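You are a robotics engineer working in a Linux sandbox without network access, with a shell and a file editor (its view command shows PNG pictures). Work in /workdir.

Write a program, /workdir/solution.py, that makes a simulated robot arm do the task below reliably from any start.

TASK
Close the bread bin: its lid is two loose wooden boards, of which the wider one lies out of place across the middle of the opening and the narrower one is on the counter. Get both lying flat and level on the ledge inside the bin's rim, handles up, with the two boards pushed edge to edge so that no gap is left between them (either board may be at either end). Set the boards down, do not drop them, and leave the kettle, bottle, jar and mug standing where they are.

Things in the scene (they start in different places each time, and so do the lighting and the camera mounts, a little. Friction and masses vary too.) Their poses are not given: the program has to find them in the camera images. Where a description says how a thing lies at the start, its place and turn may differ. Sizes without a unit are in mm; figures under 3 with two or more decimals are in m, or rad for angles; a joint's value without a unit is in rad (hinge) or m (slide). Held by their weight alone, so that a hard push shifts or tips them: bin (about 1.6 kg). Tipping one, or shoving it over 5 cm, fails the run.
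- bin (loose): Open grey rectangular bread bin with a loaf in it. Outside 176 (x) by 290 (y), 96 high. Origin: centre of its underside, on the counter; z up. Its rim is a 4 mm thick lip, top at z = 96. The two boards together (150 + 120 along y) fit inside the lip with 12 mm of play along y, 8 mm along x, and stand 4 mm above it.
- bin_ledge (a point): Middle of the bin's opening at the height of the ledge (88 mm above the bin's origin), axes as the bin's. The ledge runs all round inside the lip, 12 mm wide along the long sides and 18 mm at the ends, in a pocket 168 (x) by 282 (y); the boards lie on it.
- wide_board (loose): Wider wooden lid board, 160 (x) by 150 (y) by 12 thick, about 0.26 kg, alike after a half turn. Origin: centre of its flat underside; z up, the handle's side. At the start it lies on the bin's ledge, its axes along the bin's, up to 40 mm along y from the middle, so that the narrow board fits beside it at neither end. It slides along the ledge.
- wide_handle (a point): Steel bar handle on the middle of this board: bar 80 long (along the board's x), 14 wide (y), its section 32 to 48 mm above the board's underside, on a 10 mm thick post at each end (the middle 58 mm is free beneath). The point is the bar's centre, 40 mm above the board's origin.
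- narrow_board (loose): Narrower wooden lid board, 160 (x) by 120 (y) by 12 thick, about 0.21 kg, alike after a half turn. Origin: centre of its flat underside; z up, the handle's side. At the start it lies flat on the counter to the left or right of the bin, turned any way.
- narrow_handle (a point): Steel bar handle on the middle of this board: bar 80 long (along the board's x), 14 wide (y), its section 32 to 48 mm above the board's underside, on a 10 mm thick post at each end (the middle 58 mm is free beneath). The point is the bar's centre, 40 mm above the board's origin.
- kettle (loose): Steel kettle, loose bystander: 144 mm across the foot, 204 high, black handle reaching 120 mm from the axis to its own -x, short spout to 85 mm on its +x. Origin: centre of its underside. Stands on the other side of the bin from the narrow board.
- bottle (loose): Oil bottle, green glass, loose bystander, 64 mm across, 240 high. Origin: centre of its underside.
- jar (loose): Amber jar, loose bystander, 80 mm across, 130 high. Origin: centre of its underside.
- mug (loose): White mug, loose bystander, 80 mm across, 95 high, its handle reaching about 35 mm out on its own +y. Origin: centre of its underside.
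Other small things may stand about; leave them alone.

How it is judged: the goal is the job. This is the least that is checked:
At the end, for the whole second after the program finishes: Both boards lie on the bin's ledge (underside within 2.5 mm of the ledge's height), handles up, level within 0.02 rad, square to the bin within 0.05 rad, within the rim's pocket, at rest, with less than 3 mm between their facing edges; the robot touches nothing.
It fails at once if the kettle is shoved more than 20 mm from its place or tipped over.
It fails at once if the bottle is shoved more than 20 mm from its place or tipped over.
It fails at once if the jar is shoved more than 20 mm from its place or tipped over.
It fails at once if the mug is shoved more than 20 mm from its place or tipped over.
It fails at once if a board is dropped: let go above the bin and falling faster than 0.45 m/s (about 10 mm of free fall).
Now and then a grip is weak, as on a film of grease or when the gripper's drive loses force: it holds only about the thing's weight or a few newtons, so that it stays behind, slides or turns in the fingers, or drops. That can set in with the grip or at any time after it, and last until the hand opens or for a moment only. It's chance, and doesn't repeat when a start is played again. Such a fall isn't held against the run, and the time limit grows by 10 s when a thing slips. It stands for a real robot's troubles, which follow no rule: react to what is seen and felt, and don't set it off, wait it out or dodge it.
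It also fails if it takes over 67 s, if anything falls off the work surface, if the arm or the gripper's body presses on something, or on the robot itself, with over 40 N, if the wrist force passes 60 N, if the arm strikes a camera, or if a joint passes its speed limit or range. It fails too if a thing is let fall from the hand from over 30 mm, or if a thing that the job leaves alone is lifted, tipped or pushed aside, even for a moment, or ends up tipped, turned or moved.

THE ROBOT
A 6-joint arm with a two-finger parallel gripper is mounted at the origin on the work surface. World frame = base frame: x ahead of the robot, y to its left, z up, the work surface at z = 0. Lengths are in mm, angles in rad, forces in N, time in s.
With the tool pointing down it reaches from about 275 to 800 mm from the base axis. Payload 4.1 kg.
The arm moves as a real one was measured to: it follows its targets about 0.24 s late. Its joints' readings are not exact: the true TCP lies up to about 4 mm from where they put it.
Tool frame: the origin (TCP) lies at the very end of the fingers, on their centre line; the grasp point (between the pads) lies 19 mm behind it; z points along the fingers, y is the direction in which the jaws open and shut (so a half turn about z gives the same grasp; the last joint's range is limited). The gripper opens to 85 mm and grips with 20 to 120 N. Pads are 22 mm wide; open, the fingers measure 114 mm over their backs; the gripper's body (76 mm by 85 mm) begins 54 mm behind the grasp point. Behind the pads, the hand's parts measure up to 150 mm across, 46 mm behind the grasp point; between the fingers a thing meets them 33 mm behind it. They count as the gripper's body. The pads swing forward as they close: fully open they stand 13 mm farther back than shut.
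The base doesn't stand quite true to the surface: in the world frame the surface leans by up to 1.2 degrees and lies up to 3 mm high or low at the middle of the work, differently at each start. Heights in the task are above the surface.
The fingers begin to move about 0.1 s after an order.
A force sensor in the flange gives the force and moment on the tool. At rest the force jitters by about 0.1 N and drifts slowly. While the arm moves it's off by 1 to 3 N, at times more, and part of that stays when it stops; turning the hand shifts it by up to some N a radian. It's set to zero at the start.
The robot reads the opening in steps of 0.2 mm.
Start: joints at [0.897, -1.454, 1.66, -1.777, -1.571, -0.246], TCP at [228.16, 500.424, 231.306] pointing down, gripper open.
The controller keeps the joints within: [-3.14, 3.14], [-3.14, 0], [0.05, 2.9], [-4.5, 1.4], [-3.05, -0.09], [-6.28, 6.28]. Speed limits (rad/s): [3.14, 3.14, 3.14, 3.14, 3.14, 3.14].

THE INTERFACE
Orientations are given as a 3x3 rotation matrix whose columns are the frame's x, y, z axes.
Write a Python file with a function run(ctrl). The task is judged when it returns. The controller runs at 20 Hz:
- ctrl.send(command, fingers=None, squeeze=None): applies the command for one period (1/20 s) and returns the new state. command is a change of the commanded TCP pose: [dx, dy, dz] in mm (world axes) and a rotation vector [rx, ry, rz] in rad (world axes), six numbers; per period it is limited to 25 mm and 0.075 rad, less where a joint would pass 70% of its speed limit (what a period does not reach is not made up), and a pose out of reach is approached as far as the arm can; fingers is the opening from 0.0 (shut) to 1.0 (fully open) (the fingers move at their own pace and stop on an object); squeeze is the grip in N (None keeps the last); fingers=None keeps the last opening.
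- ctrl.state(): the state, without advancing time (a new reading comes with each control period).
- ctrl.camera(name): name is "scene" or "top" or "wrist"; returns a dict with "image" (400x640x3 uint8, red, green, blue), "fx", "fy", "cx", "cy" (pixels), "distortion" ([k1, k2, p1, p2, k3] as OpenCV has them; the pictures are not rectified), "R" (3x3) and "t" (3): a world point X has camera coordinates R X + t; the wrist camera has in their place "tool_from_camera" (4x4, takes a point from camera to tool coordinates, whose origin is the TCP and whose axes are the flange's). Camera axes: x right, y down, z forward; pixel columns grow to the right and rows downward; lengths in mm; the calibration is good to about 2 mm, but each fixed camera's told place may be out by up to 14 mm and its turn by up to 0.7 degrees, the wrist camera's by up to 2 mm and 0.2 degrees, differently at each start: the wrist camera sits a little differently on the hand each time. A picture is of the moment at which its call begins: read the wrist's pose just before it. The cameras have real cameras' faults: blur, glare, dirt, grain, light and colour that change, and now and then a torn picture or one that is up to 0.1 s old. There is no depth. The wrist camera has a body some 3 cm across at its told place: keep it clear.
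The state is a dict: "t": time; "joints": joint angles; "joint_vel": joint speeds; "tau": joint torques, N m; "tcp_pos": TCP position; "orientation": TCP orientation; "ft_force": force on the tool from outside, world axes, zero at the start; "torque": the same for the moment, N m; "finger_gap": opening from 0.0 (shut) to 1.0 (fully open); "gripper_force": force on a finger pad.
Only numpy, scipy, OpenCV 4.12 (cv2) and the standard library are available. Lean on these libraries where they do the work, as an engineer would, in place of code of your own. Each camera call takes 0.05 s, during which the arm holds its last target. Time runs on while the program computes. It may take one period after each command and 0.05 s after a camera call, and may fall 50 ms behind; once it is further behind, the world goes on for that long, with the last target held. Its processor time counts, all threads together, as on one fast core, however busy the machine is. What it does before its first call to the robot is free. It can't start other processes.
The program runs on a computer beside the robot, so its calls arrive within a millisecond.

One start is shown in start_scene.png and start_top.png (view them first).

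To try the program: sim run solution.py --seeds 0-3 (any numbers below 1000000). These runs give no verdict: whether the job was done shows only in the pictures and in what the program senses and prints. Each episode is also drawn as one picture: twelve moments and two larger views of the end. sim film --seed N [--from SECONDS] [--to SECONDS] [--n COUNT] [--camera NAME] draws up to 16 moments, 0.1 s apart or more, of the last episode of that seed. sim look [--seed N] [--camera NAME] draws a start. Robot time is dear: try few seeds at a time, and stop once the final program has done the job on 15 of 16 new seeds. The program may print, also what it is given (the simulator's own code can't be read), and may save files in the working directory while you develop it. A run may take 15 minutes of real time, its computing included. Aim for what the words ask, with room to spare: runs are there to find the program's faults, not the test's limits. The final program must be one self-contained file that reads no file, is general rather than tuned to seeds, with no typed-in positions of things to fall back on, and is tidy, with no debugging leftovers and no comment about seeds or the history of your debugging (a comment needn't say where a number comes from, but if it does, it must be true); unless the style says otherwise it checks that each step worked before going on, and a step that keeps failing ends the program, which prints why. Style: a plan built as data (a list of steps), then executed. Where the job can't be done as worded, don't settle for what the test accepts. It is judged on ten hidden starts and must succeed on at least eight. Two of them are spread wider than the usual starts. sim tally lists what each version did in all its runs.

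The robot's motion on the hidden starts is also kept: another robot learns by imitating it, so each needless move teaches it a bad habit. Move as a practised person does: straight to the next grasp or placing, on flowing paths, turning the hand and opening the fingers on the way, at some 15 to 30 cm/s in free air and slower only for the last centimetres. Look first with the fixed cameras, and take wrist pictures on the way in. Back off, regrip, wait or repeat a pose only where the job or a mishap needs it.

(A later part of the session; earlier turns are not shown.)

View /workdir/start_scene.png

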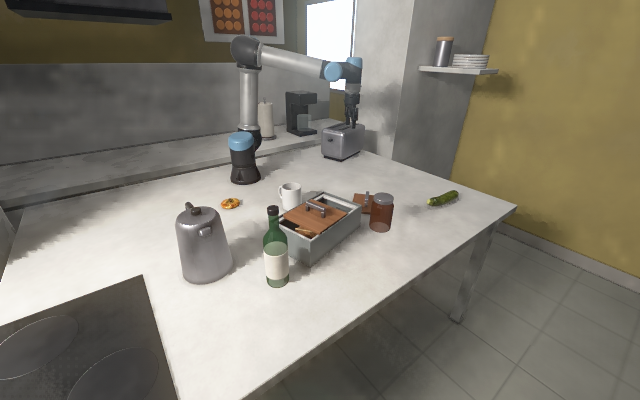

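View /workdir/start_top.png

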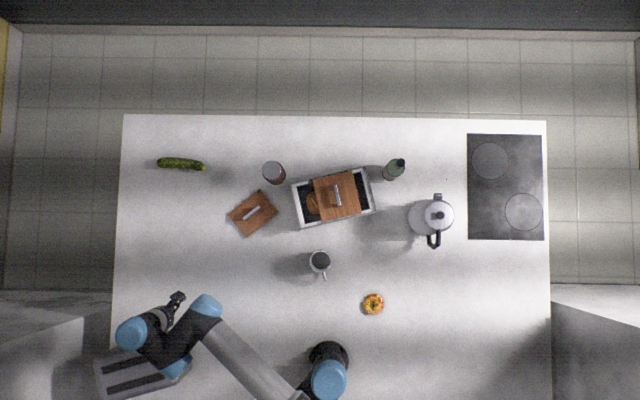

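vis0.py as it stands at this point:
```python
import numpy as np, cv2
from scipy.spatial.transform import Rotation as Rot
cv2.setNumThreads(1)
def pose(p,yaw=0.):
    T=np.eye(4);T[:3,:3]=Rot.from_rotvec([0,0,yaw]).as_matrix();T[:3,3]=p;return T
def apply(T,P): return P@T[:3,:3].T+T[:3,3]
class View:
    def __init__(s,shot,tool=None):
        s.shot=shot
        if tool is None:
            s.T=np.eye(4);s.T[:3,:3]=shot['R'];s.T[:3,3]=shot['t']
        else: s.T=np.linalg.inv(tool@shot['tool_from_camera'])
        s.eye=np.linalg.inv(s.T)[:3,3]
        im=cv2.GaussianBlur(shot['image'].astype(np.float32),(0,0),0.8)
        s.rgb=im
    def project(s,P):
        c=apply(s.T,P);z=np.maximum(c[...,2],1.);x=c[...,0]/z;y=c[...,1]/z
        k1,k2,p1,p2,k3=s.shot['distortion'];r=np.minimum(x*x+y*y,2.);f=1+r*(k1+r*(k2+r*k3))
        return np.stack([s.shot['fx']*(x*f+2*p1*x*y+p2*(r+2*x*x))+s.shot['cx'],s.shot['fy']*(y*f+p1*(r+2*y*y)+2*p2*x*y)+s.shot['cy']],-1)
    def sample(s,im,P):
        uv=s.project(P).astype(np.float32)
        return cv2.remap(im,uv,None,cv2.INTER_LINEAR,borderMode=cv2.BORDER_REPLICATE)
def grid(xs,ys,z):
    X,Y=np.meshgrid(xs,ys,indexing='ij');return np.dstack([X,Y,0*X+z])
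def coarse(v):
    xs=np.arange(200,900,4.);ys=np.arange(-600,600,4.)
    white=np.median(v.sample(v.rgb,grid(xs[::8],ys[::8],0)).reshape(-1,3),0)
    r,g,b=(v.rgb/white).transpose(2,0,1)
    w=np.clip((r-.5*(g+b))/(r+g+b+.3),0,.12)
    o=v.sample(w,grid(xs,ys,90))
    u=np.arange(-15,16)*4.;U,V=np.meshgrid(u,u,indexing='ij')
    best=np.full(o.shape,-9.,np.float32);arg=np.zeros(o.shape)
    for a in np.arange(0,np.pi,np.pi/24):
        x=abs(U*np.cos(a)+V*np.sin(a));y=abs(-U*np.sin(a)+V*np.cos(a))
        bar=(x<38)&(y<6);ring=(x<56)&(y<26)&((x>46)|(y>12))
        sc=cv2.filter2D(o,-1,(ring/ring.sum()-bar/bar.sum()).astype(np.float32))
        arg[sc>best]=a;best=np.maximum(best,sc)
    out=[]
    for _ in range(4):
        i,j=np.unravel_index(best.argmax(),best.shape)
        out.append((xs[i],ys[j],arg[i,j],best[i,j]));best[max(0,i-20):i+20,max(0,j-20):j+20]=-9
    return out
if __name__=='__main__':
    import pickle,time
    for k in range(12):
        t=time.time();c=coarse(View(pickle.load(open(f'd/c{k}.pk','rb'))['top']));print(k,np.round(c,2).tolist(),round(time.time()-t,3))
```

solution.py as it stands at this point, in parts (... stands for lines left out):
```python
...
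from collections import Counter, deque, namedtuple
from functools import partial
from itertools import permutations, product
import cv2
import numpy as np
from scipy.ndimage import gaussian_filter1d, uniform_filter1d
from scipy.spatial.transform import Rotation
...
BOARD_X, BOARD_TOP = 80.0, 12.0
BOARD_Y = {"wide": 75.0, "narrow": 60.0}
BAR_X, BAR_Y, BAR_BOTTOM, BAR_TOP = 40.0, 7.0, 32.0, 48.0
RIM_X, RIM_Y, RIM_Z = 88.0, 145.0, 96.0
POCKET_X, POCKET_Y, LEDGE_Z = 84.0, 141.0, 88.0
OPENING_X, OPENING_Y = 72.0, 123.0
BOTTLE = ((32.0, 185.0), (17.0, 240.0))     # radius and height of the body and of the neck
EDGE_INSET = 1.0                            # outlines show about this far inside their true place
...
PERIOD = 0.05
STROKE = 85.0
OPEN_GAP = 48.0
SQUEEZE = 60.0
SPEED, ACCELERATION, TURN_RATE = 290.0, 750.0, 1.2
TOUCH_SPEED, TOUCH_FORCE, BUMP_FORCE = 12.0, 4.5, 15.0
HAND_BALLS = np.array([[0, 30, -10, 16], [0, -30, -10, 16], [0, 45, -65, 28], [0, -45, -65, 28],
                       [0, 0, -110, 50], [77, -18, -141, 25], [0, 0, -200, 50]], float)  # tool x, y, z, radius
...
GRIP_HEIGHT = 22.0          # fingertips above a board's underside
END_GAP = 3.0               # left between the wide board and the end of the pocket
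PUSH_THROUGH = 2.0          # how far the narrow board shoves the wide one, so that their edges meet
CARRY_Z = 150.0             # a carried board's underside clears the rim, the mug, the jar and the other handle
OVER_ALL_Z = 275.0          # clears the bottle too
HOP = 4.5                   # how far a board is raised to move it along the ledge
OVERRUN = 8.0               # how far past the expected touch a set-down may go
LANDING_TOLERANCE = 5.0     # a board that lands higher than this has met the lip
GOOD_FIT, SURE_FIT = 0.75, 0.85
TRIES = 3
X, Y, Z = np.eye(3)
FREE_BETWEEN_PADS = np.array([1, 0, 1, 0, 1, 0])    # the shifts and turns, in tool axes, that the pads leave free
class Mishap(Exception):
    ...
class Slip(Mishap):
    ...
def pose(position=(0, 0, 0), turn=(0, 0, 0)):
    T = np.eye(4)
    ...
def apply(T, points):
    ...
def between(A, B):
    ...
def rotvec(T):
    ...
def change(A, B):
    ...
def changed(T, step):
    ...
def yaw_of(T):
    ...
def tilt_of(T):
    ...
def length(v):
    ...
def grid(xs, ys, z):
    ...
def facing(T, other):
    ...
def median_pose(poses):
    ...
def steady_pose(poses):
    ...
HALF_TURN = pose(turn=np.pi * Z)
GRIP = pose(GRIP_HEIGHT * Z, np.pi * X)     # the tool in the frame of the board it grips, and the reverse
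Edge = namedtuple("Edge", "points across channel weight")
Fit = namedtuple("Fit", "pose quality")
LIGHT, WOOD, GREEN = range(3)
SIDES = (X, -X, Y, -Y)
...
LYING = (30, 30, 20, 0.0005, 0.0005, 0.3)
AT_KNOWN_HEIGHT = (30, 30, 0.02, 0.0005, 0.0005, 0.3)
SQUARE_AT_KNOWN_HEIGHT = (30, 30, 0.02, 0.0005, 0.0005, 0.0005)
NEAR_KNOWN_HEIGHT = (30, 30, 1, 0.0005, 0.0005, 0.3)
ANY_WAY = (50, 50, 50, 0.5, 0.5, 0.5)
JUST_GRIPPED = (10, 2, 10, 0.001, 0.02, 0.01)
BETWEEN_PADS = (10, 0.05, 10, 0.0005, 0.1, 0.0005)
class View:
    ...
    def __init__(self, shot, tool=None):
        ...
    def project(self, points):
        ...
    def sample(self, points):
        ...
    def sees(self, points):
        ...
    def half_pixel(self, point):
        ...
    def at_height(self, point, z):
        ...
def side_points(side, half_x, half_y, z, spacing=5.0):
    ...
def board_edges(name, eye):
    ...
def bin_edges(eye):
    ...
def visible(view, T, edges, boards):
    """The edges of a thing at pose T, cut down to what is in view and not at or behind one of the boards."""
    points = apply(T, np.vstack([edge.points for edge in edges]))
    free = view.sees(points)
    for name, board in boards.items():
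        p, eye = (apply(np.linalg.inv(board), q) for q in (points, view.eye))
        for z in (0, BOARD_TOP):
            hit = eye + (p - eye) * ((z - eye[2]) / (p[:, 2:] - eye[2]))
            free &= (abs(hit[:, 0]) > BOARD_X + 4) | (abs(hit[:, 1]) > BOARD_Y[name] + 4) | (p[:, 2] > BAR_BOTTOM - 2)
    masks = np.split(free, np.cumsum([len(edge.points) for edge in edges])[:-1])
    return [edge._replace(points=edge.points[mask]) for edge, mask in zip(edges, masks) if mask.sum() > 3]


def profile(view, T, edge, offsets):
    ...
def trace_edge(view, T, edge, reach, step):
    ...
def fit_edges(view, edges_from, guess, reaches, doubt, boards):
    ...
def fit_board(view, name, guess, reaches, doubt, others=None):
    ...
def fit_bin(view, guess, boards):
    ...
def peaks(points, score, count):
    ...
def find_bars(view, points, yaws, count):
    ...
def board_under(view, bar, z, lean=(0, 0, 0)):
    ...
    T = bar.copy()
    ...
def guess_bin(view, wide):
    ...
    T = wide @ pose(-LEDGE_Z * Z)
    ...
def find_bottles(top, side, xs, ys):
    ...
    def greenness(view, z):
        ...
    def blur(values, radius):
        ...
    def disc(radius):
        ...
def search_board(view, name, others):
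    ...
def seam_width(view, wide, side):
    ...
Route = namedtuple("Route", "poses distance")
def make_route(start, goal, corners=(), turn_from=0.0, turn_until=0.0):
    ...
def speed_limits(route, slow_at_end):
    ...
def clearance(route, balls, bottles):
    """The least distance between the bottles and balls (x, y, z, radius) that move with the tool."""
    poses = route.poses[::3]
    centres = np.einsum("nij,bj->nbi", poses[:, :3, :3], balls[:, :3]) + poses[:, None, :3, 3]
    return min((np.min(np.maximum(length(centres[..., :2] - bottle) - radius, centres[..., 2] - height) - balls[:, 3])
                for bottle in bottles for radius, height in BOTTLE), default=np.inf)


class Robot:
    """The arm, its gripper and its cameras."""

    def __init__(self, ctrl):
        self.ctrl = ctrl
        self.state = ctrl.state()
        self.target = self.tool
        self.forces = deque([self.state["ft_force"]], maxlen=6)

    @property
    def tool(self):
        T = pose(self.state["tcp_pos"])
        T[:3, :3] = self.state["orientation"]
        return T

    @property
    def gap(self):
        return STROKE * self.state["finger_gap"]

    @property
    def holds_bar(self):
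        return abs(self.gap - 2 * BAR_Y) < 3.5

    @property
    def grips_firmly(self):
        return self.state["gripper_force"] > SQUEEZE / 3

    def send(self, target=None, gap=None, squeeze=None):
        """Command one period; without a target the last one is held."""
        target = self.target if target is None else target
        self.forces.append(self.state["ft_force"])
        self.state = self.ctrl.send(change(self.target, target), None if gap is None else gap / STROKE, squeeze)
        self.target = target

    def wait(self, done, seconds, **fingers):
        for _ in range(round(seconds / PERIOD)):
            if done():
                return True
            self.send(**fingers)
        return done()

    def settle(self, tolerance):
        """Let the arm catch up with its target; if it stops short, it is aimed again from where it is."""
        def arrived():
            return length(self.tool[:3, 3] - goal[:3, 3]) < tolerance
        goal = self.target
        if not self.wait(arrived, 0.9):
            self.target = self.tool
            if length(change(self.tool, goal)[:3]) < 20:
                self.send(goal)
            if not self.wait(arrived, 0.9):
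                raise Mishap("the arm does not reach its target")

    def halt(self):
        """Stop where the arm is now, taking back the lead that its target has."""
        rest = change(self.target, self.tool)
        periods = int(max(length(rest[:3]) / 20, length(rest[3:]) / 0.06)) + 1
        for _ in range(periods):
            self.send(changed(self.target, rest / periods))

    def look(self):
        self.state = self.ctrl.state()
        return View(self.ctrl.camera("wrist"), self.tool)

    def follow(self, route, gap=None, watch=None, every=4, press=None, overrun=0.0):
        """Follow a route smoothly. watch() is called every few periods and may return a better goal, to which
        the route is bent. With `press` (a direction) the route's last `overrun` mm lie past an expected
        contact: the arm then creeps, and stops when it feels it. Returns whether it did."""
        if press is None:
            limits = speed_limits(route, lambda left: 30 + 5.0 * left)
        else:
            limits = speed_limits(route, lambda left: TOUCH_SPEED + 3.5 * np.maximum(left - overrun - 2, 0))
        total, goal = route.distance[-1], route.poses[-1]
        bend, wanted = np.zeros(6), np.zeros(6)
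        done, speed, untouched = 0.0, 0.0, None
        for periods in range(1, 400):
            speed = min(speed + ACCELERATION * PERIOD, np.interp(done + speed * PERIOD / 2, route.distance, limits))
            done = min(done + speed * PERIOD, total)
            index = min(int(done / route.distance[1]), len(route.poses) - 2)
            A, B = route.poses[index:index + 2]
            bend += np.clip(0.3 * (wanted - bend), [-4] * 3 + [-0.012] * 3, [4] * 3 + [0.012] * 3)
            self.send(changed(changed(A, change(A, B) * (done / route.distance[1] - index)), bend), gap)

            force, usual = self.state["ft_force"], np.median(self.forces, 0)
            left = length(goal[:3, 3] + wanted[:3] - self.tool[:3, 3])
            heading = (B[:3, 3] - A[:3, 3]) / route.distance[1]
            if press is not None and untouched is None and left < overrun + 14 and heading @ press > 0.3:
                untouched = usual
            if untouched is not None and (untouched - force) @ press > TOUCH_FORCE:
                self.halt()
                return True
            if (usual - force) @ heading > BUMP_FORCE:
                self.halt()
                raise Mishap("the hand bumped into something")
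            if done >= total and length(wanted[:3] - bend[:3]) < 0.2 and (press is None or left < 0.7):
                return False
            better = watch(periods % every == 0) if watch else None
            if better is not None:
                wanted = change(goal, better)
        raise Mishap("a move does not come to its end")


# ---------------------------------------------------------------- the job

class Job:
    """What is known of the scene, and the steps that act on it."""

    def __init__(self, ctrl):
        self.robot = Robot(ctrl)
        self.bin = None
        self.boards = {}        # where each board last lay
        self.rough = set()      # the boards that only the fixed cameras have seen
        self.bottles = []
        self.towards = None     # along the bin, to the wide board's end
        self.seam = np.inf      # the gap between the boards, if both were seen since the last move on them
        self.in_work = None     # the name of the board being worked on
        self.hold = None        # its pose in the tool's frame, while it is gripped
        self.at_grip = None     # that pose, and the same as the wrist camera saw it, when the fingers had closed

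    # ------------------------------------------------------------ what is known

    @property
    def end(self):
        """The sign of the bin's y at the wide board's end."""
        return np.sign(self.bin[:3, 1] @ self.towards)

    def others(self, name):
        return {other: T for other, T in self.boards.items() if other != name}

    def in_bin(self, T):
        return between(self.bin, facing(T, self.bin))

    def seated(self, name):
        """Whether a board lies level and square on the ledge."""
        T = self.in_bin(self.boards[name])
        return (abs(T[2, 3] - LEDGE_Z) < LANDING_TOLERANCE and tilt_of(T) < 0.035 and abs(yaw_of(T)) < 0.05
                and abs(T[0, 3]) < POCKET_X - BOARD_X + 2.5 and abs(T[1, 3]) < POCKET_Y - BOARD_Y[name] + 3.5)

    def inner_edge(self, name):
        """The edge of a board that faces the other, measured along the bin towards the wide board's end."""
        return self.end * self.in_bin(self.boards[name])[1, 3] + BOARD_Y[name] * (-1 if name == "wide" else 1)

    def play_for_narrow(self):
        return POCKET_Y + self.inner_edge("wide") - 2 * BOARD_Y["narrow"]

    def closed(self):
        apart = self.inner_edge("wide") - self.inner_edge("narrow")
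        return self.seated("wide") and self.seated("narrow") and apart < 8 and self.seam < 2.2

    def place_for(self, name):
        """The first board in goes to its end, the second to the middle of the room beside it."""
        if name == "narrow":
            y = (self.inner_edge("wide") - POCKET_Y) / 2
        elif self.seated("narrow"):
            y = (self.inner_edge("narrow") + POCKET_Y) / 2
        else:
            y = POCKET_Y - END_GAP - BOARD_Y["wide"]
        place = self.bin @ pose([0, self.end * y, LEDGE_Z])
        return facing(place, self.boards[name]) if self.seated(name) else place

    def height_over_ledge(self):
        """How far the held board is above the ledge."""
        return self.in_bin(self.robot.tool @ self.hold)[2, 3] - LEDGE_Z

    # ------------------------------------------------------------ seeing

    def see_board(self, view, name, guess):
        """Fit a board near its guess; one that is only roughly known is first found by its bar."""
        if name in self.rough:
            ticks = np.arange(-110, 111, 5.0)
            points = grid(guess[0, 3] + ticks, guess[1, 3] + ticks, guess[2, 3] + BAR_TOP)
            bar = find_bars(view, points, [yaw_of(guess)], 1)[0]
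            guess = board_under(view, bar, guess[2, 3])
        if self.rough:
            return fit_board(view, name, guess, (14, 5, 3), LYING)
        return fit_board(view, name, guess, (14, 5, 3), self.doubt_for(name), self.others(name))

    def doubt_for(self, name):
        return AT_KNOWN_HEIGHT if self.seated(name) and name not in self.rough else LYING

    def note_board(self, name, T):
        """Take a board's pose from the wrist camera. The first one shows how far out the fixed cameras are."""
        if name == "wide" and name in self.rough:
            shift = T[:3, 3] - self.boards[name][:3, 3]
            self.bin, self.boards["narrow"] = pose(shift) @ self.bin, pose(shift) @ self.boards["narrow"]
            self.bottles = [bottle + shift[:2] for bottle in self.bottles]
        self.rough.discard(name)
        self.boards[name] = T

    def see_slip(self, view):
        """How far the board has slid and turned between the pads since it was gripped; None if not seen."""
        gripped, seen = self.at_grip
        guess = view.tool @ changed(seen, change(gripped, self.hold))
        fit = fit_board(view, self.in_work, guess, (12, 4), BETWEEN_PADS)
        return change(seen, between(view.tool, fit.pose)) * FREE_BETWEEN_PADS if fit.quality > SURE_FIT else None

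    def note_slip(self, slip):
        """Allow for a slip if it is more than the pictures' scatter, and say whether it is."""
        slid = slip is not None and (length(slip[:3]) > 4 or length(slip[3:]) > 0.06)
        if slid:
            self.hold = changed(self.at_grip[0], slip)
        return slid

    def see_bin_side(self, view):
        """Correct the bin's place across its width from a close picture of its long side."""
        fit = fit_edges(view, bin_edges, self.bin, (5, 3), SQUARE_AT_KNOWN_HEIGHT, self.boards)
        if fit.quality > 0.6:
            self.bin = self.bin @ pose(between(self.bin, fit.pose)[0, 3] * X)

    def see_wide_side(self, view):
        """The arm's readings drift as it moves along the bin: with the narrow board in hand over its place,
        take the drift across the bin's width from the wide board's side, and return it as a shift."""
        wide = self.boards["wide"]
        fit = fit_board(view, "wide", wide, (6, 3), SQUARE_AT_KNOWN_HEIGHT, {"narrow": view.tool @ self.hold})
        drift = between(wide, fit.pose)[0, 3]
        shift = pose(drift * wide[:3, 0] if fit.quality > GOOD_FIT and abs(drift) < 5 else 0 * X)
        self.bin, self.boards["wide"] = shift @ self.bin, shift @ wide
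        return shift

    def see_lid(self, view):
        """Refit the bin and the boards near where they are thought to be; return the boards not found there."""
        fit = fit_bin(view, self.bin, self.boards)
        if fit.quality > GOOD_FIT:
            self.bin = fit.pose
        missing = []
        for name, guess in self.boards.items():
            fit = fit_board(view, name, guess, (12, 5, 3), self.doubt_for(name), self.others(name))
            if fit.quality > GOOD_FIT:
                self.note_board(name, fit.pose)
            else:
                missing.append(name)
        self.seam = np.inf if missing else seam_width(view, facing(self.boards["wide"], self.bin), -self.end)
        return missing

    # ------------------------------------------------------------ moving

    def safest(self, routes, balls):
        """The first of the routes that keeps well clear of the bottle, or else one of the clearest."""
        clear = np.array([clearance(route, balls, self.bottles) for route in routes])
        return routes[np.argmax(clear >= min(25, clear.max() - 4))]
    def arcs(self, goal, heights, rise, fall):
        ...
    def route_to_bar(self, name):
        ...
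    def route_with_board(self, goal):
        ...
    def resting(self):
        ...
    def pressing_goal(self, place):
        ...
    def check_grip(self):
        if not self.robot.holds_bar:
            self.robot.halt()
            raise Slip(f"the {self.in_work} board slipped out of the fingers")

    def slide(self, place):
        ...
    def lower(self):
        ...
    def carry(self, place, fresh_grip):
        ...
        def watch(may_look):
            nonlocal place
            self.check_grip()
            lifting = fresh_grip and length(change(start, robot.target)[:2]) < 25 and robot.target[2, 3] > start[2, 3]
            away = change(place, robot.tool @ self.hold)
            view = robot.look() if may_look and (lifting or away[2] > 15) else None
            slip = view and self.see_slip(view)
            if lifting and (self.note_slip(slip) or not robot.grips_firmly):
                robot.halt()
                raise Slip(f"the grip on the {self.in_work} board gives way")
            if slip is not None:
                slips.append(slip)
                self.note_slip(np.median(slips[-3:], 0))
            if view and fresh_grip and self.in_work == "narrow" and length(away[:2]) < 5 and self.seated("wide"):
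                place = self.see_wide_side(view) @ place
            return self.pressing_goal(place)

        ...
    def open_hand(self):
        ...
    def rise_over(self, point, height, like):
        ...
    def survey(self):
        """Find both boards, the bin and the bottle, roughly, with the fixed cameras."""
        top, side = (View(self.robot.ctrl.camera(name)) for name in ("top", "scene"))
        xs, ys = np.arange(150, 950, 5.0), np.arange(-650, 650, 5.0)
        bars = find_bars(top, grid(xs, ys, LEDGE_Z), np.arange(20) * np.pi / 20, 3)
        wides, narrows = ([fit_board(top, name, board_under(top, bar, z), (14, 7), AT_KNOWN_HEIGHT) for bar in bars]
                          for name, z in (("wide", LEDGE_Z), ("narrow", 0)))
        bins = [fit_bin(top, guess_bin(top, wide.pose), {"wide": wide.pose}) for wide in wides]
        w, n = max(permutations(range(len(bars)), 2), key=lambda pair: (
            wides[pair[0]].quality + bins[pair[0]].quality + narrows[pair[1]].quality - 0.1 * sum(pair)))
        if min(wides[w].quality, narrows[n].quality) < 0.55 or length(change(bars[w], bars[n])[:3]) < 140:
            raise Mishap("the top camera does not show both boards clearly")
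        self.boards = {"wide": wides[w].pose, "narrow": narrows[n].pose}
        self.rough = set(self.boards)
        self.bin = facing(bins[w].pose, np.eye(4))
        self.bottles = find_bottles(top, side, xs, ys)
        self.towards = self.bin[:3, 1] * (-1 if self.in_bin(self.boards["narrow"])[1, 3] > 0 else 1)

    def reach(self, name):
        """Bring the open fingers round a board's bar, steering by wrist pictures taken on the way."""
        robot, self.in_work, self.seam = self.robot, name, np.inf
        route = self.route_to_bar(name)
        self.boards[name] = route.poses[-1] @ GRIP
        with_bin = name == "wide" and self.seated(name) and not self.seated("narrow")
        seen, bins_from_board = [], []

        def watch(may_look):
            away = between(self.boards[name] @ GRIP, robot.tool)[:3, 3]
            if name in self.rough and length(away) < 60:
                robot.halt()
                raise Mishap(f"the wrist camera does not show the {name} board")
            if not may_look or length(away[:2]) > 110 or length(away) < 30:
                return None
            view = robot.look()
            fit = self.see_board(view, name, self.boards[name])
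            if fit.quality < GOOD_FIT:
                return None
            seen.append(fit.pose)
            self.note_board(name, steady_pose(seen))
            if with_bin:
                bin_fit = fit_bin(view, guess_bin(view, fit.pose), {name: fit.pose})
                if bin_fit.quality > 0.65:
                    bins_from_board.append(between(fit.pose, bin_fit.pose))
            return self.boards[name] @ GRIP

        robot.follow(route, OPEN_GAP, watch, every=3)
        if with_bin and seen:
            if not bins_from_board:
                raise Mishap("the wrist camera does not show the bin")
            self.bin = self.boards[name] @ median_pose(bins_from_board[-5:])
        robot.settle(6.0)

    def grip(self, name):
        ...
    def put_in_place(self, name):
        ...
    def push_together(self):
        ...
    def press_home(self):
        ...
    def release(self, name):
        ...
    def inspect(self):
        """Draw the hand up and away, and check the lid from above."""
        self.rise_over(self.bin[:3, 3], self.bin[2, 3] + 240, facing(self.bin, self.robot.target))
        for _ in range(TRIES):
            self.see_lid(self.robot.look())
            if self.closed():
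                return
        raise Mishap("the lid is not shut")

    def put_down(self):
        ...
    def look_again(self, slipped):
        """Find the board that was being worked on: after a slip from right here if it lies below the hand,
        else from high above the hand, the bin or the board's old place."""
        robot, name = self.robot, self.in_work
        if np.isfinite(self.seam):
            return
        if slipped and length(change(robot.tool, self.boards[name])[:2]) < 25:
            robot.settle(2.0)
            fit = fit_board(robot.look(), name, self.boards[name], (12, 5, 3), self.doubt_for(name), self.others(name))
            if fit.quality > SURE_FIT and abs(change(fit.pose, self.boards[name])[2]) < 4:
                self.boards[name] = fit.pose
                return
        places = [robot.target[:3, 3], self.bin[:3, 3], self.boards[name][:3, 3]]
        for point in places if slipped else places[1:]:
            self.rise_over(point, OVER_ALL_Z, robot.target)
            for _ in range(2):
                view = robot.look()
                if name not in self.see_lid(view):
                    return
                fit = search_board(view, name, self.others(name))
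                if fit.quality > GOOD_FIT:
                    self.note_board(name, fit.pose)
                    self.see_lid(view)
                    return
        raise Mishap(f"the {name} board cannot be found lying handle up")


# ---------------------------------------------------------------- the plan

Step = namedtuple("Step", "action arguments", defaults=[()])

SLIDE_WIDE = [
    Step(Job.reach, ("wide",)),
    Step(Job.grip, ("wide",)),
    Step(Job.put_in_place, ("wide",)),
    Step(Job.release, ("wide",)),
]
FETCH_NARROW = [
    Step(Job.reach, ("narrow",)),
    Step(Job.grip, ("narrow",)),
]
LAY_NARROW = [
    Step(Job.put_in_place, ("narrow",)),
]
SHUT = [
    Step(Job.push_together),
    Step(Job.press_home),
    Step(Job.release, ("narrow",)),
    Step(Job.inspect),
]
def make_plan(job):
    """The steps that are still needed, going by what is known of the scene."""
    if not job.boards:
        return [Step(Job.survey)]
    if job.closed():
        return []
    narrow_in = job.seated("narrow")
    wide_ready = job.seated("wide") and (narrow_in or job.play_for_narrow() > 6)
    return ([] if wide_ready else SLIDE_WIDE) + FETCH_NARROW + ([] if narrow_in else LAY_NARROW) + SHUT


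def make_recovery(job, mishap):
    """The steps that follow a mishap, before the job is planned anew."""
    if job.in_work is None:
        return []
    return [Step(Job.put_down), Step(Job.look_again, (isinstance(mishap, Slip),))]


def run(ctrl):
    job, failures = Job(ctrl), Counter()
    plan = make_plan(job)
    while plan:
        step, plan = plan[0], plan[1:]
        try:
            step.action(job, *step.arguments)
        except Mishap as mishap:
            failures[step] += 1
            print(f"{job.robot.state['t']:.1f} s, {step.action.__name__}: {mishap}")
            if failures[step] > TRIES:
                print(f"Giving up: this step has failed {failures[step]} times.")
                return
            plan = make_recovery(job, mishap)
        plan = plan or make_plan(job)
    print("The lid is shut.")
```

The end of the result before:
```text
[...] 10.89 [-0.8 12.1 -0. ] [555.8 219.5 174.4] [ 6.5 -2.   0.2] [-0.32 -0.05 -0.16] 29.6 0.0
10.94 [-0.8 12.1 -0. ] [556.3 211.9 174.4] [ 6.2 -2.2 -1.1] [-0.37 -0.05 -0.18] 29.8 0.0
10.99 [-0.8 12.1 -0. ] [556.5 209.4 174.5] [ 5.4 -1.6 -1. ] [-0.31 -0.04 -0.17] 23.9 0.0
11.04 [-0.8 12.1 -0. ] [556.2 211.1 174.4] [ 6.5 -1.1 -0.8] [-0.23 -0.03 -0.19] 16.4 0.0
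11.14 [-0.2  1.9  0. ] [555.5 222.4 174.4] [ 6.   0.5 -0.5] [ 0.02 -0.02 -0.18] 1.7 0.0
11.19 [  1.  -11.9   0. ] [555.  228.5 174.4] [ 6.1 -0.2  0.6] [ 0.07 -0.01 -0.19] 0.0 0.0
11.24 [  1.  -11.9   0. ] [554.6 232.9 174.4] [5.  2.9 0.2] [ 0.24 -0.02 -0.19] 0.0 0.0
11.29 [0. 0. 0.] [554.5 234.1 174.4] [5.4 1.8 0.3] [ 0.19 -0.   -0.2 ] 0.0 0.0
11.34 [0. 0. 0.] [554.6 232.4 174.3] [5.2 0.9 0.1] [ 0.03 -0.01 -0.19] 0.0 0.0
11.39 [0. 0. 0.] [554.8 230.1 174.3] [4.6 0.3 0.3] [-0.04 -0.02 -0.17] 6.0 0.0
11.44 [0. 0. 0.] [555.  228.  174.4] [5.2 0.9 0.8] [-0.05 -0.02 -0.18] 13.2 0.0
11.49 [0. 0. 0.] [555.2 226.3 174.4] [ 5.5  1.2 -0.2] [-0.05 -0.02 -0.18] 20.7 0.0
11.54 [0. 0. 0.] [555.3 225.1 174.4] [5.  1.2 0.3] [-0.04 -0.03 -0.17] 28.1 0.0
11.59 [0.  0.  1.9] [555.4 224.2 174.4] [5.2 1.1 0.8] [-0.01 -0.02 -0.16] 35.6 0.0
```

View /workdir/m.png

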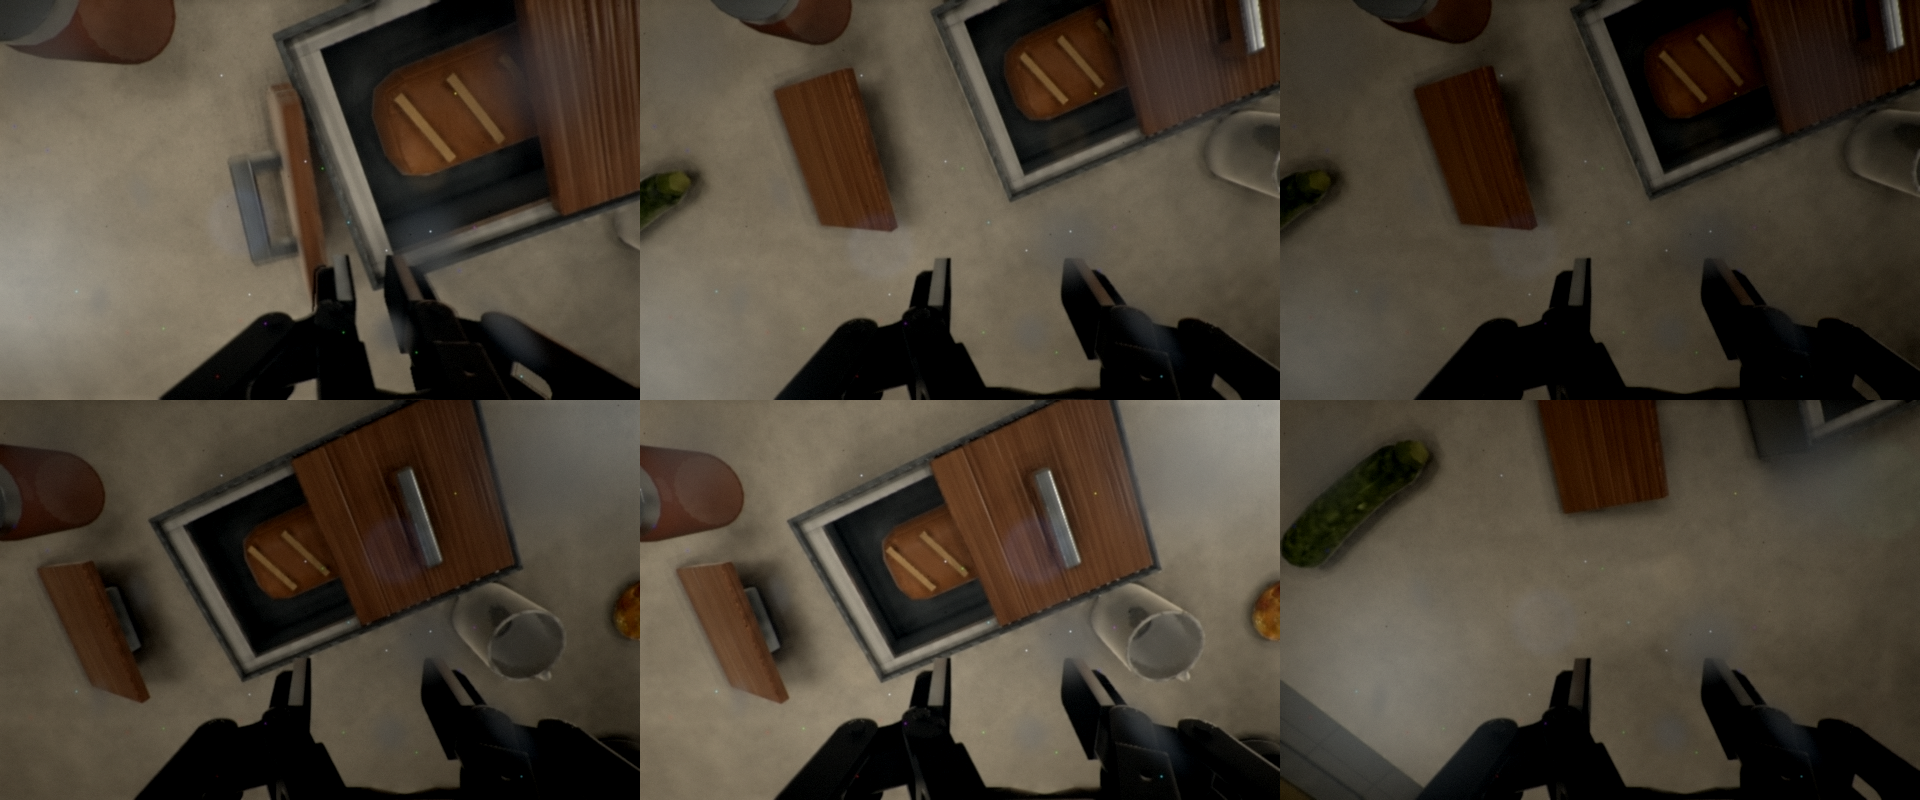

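```bash
cd /workdir; python - <<'E'
s=open('solution.py').read()
def rep(a,b):
    global s
    assert s.count(a)==1,(s.count(a),a)
    s=s.replace(a,b)
def cut(a,b,new):
    global s
    i=s.index(a);j=s.index(b,i);s=s[:i]+new+s[j:]
rep(" | (p[:, 2] > BAR_BOTTOM - 2)","")
rep("in view and not at or behind one of the boards","in view and not in line with one of the boards")
rep("(12, 4), BETWEEN_PADS)","(12, 4), BETWEEN_PADS, self.others(self.in_work))")
rep('''            self.robot.halt()
            raise Slip(f"the {self.in_work} board slipped''','''            if self.robot.target[2, 3] < self.robot.tool[2, 3] - 1:
                self.robot.halt()
            raise Slip(f"the {self.in_work} board slipped''')
rep('''            lifting = fresh_grip and length(change(start, robot.target)[:2]) < 25 and robot.target[2, 3] > start[2, 3]
''','''            rising = robot.target[2, 3] > robot.tool[2, 3] + 1
            lifting = fresh_grip and rising and length(change(start, robot.target)[:2]) < 25
''')
rep('''            y = (self.inner_edge("wide") - POCKET_Y) / 2
''','''            y = self.inner_edge("wide") - BOARD_Y["narrow"] - max(self.play_for_narrow() / 2, 3)
''')
rep("job.play_for_narrow() > 6","job.play_for_narrow() > 3")
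rep('self.rough = set(self.boards)','self.rough = {"bin", *self.boards}')
rep("# the boards that only","# the things that only")
rep('''with_bin = name == "wide" and self.seated(name) and not self.seated("narrow")''','''with_bin = name == "wide" and "bin" in self.rough''')
rep('''        if with_bin and seen:
''','''        if with_bin:
''')
rep('''median_pose(bins_from_board[-5:])
''','''median_pose(bins_from_board[-5:])
            self.rough.discard("bin")
''')
rep('''        if self.rough:
            return fit_board(view, name, guess, (14, 5, 3), LYING)
        return fit_board(view, name, guess, (14, 5, 3), self.doubt_for(name), self.others(name))

    def doubt_for(self, name):
        return AT_KNOWN_HEIGHT if self.seated(name) and name not in self.rough else LYING
''','''        return fit_board(view, name, guess, (14, 5, 3), self.doubt_for(name), self.others(name))

    def doubt_for(self, name):
        """A board on the ledge of an exactly known bin has a known height."""
        return AT_KNOWN_HEIGHT if self.seated(name) and "bin" not in self.rough else LYING
''')
rep('''        return {other: T for other, T in self.boards.items() if other != name}''','''        """The other board, if its place is known exactly."""
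        return {other: T for other, T in self.boards.items() if other != name and other not in self.rough}''')
cut('    def see_lid(self','    # ------------------------------------------------------------ moving','''    def see_lid(self, view, ignore=0.0):
        """Refit the boards and the bin near where they are thought to be; return the boards not found there.
        Of things not being worked on, shifts of less than `ignore` mm are put down to the distant view."""
        old_bin, old_wide, missing = self.bin, self.boards["wide"], []
        for name, guess in self.boards.items():
            fit = fit_board(view, name, guess, (12, 5, 3), self.doubt_for(name), self.others(name))
            if fit.quality < GOOD_FIT:
                missing.append(name)
            elif name == self.in_work or length(change(guess, fit.pose)[:2]) > ignore:
                self.note_board(name, fit.pose)
        drift = change(old_wide, self.boards["wide"])[:3]
        if length(drift) < 5:
            self.bin = pose(drift) @ old_bin
        fit = fit_bin(view, self.bin, self.boards)
        if fit.quality > GOOD_FIT and length(change(self.bin, fit.pose)[:2]) > ignore:
            self.bin = fit.pose
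        self.seam = np.inf if missing else seam_width(view, facing(self.boards["wide"], self.bin), -self.end)
        return missing

''')
rep('''        for point in places if slipped else places[1:]:
''','''        ignore = 5.0 if slipped else 0.0
        for point in places if slipped else places[1:]:
''')
rep("if name not in self.see_lid(view):","if name not in self.see_lid(view, ignore):")
rep("                    self.see_lid(view)\n","                    self.see_lid(view, ignore)\n")
rep('''Step = namedtuple("Step", "action arguments", defaults=[()])''','''Step = namedtuple("Step", "action arguments tries", defaults=[(), 4])''')
rep("(isinstance(mishap, Slip),))]","(isinstance(mishap, Slip),), tries=2)]")
rep('''            failures[step] += 1
''','''            name = step.action.__name__
            failures[name] += 1
''')
rep("{step.action.__name__}: {mishap}","{name}: {mishap}")
rep('''failures[step] > TRIES:''','''failures[name] >= step.tries:''')
rep('''this step has failed {failures[step]} times''','''{name} has failed {failures[name]} times''')
rep("TRIES = 3\n","")
rep("for _ in range(TRIES):","for _ in range(4):")
open('solution.py','w').write(s)
E
cat solution.py wrap.py inj_drop.py > dev.py; echo 222 > dropy;  sim run dev.py --seeds 20-22; echo 85 > dropy; sim run dev.py --seeds 23-23
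```

```text
seed 20: ran (24.19 s, 2.39 s of it while the program computed)
  peaks (forces smoothed over 0.04 s; joint_speed as a share of its limit): {'wrist_N': 16.4, 'joint_speed': 0.26}
  printed:
    5.58 put_in_place('wide',) w[0.4, 62.9, 88.0] y0.000 t0.000 n[-23.4, -383.2, 1.8] y0.486 t0.000 LAND -1.3 hold [-1.2  0.  22.4]
    DROP at [ -12. -216.  150.]
    11.47 put_in_place('narrow',) w[-1.0, 62.9, 88.0] y0.000 t0.000 n[-27.7, -382.0, 3.8] y0.498 t0.000 LAND 62.1 hold [ 0.   0.  21.9]
    11.5 s, put_in_place: the narrow board slipped out of the fingers
    17.07 look_again(True,) w[7.8, 64.4, 88.0] y-0.013 t0.000 n[-24.9, -380.2, 3.8] y0.485 t0.000
    17.1 s, look_again: the narrow board cannot be found lying handle up
    22.47 look_again(False,) w[9.4, 62.7, 88.0] y-0.012 t0.000 n[-25.3, -380.2, 4.2] y0.482 t0.000
    22.5 s, look_again: the narrow board cannot be found lying handle up
    Giving up: look_again has failed 2 times.
    log 2171876
seed 21: ran (37.45 s, 0.65 s of it while the program computed)
  peaks (forces smoothed over 0.04 s; joint_speed as a share of its limit): {'wrist_N': 24.93, 'joint_speed': 0.66}
  printed:
    5.46 put_in_place('wide',) w[0.3, 62.9, 88.0] y-0.000 t0.000 n[-14.7, -413.3, 2.3] y-1.374 t0.000 LAND -0.4 hold [-1.3  0.  22.5]
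    DROP at [  -6. -215.  149.]
    11.46 put_in_place('narrow',) w[-0.1, 62.9, 88.0] y-0.000 t0.000 n[-16.2, -410.1, 5.9] y-1.357 t0.000 LAND 60.6 hold [-0.8  0.  23.2]
    11.5 s, put_in_place: the narrow board slipped out of the fingers
    12.66 look_again(True,) w[-0.1, 62.9, 88.0] y-0.000 t0.000 n[-17.7, -44.8, 68.5] y1.569 t0.008
    16.3 s, reach: the hand bumped into something
    16.51 look_again(False,) w[-0.1, 62.9, 88.0] y-0.000 t0.000 n[-20.4, -49.4, 34.5] y1.546 t0.008
    16.5 s, look_again: the hand bumped into something
    18.11 look_again(False,) w[6.4, 63.0, 88.0] y-0.035 t0.000 n[23.1, -64.3, 102.9] y-1.430 t0.823
    22.9 s, reach: the arm does not reach its target
    24.30 look_again(False,) w[6.5, 63.5, 88.0] y-0.035 t0.000 n[16.8, -60.3, 122.5] y-1.556 t0.678
    30.8 s, reach: the arm does not reach its target
    32.00 look_again(False,) w[5.8, 63.6, 88.0] y-0.033 t0.000 n[20.7, -63.3, 155.4] y-1.533 t0.678
    36.1 s, reach: the arm does not reach its target
    Giving up: reach has failed 4 times.
    log 2172263
seed 22: ran (22.91 s, 0.21 s of it while the program computed)
  peaks (forces smoothed over 0.04 s; joint_speed as a share of its limit): {'wrist_N': 10.12, 'joint_speed': 0.26}
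  printed:
    5.50 put_in_place('wide',) w[0.2, -62.7, 88.0] y0.000 t0.000 n[-169.4, 253.3, 2.7] y-0.517 t0.000 LAND 0.5 hold [-1.6  0.  22.5]
    DROP at [-138.  220.  146.]
    10.60 put_in_place('narrow',) w[1.4, -62.7, 88.0] y0.000 t0.000 n[-172.8, 254.4, -0.4] y-0.490 t0.000 LAND 60.2 hold [-0.4  0.  22.8]
    10.6 s, put_in_place: the narrow board slipped out of the fingers
    11.80 look_again(True,) w[5.5, -65.8, 88.0] y0.002 t0.000 n[-105.0, 229.8, 1.1] y-0.111 t0.000
    14.66 put_in_place('narrow',) w[5.5, -65.8, 88.0] y0.002 t0.000 n[-107.2, 230.6, -0.6] y-0.114 t0.000 LAND -88.2 hold [-1.3  0.  22.9]
    14.7 s, put_in_place: the narrow board slipped out of the fingers
    14.96 look_again(True,) w[5.5, -65.8, 88.0] y0.002 t0.000 n[-107.3, 229.3, -0.7] y-0.114 t0.000
    18.91 put_in_place('narrow',) w[5.5, -65.8, 88.0] y0.002 t0.000 n[0.2, 75.1, 88.0] y0.000 t0.000 LAND -1.1 hold [ 0.   0.  22.7]
    19.86 press_home() w[5.5, -65.8, 88.0] y0.002 t0.000 n[0.2, 69.2, 88.0] y0.000 t0.000 LAND -1.1 hold [ 0.   0.  22.7]
    21.56 inspect() w[5.5, -65.8, 88.0] y-0.002 t0.000 n[0.5, 69.0, 88.0] y0.003 t0.000 seam 0.0
    The lid is shut.
    log 2171915
seed 20 drawn, picture: /workdir/pics/film_48_20.png
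seed 21 drawn, picture: /workdir/pics/film_48_21.png
seed 22 drawn, picture: /workdir/pics/film_48_22.png
3 run
seed 23: ran (20.18 s, 0.23 s of it while the program computed)
  peaks (forces smoothed over 0.04 s; joint_speed as a share of its limit): {'wrist_N': 15.08, 'joint_speed': 0.21}
  printed:
    6.32 put_in_place('wide',) w[0.3, -62.9, 88.0] y-0.000 t0.000 n[-275.0, 200.3, -0.1] y-0.301 t0.000 LAND -5.3 hold [-2.3  0.  22.3]
    DROP at [ -9.  81. 134.]
    12.67 put_in_place('narrow',) w[0.3, -62.9, 88.0] y-0.000 t0.000 n[-278.5, 201.2, -8.7] y-0.278 t0.000 LAND 29.5 hold [-0.2  0.  23.1]
    12.7 s, put_in_place: the narrow board slipped out of the fingers
    13.92 look_again(True,) w[0.3, -62.9, 88.0] y-0.000 t0.000 n[1.4, 76.0, 83.4] y-0.010 t0.000
    17.13 press_home() w[0.3, -64.3, 88.0] y-0.000 t0.000 n[0.2, 70.7, 83.4] y-0.011 t0.000 LAND -4.6 hold [-1.3  0.  22.3]
    18.83 inspect() w[0.3, -64.3, 88.0] y-0.016 t0.000 n[-1.0, 69.5, 83.4] y-0.006 t0.000 seam 0.0
    The lid is shut.
    log 2172858
seed 23 drawn, picture: /workdir/pics/film_49_23.png
1 run
```

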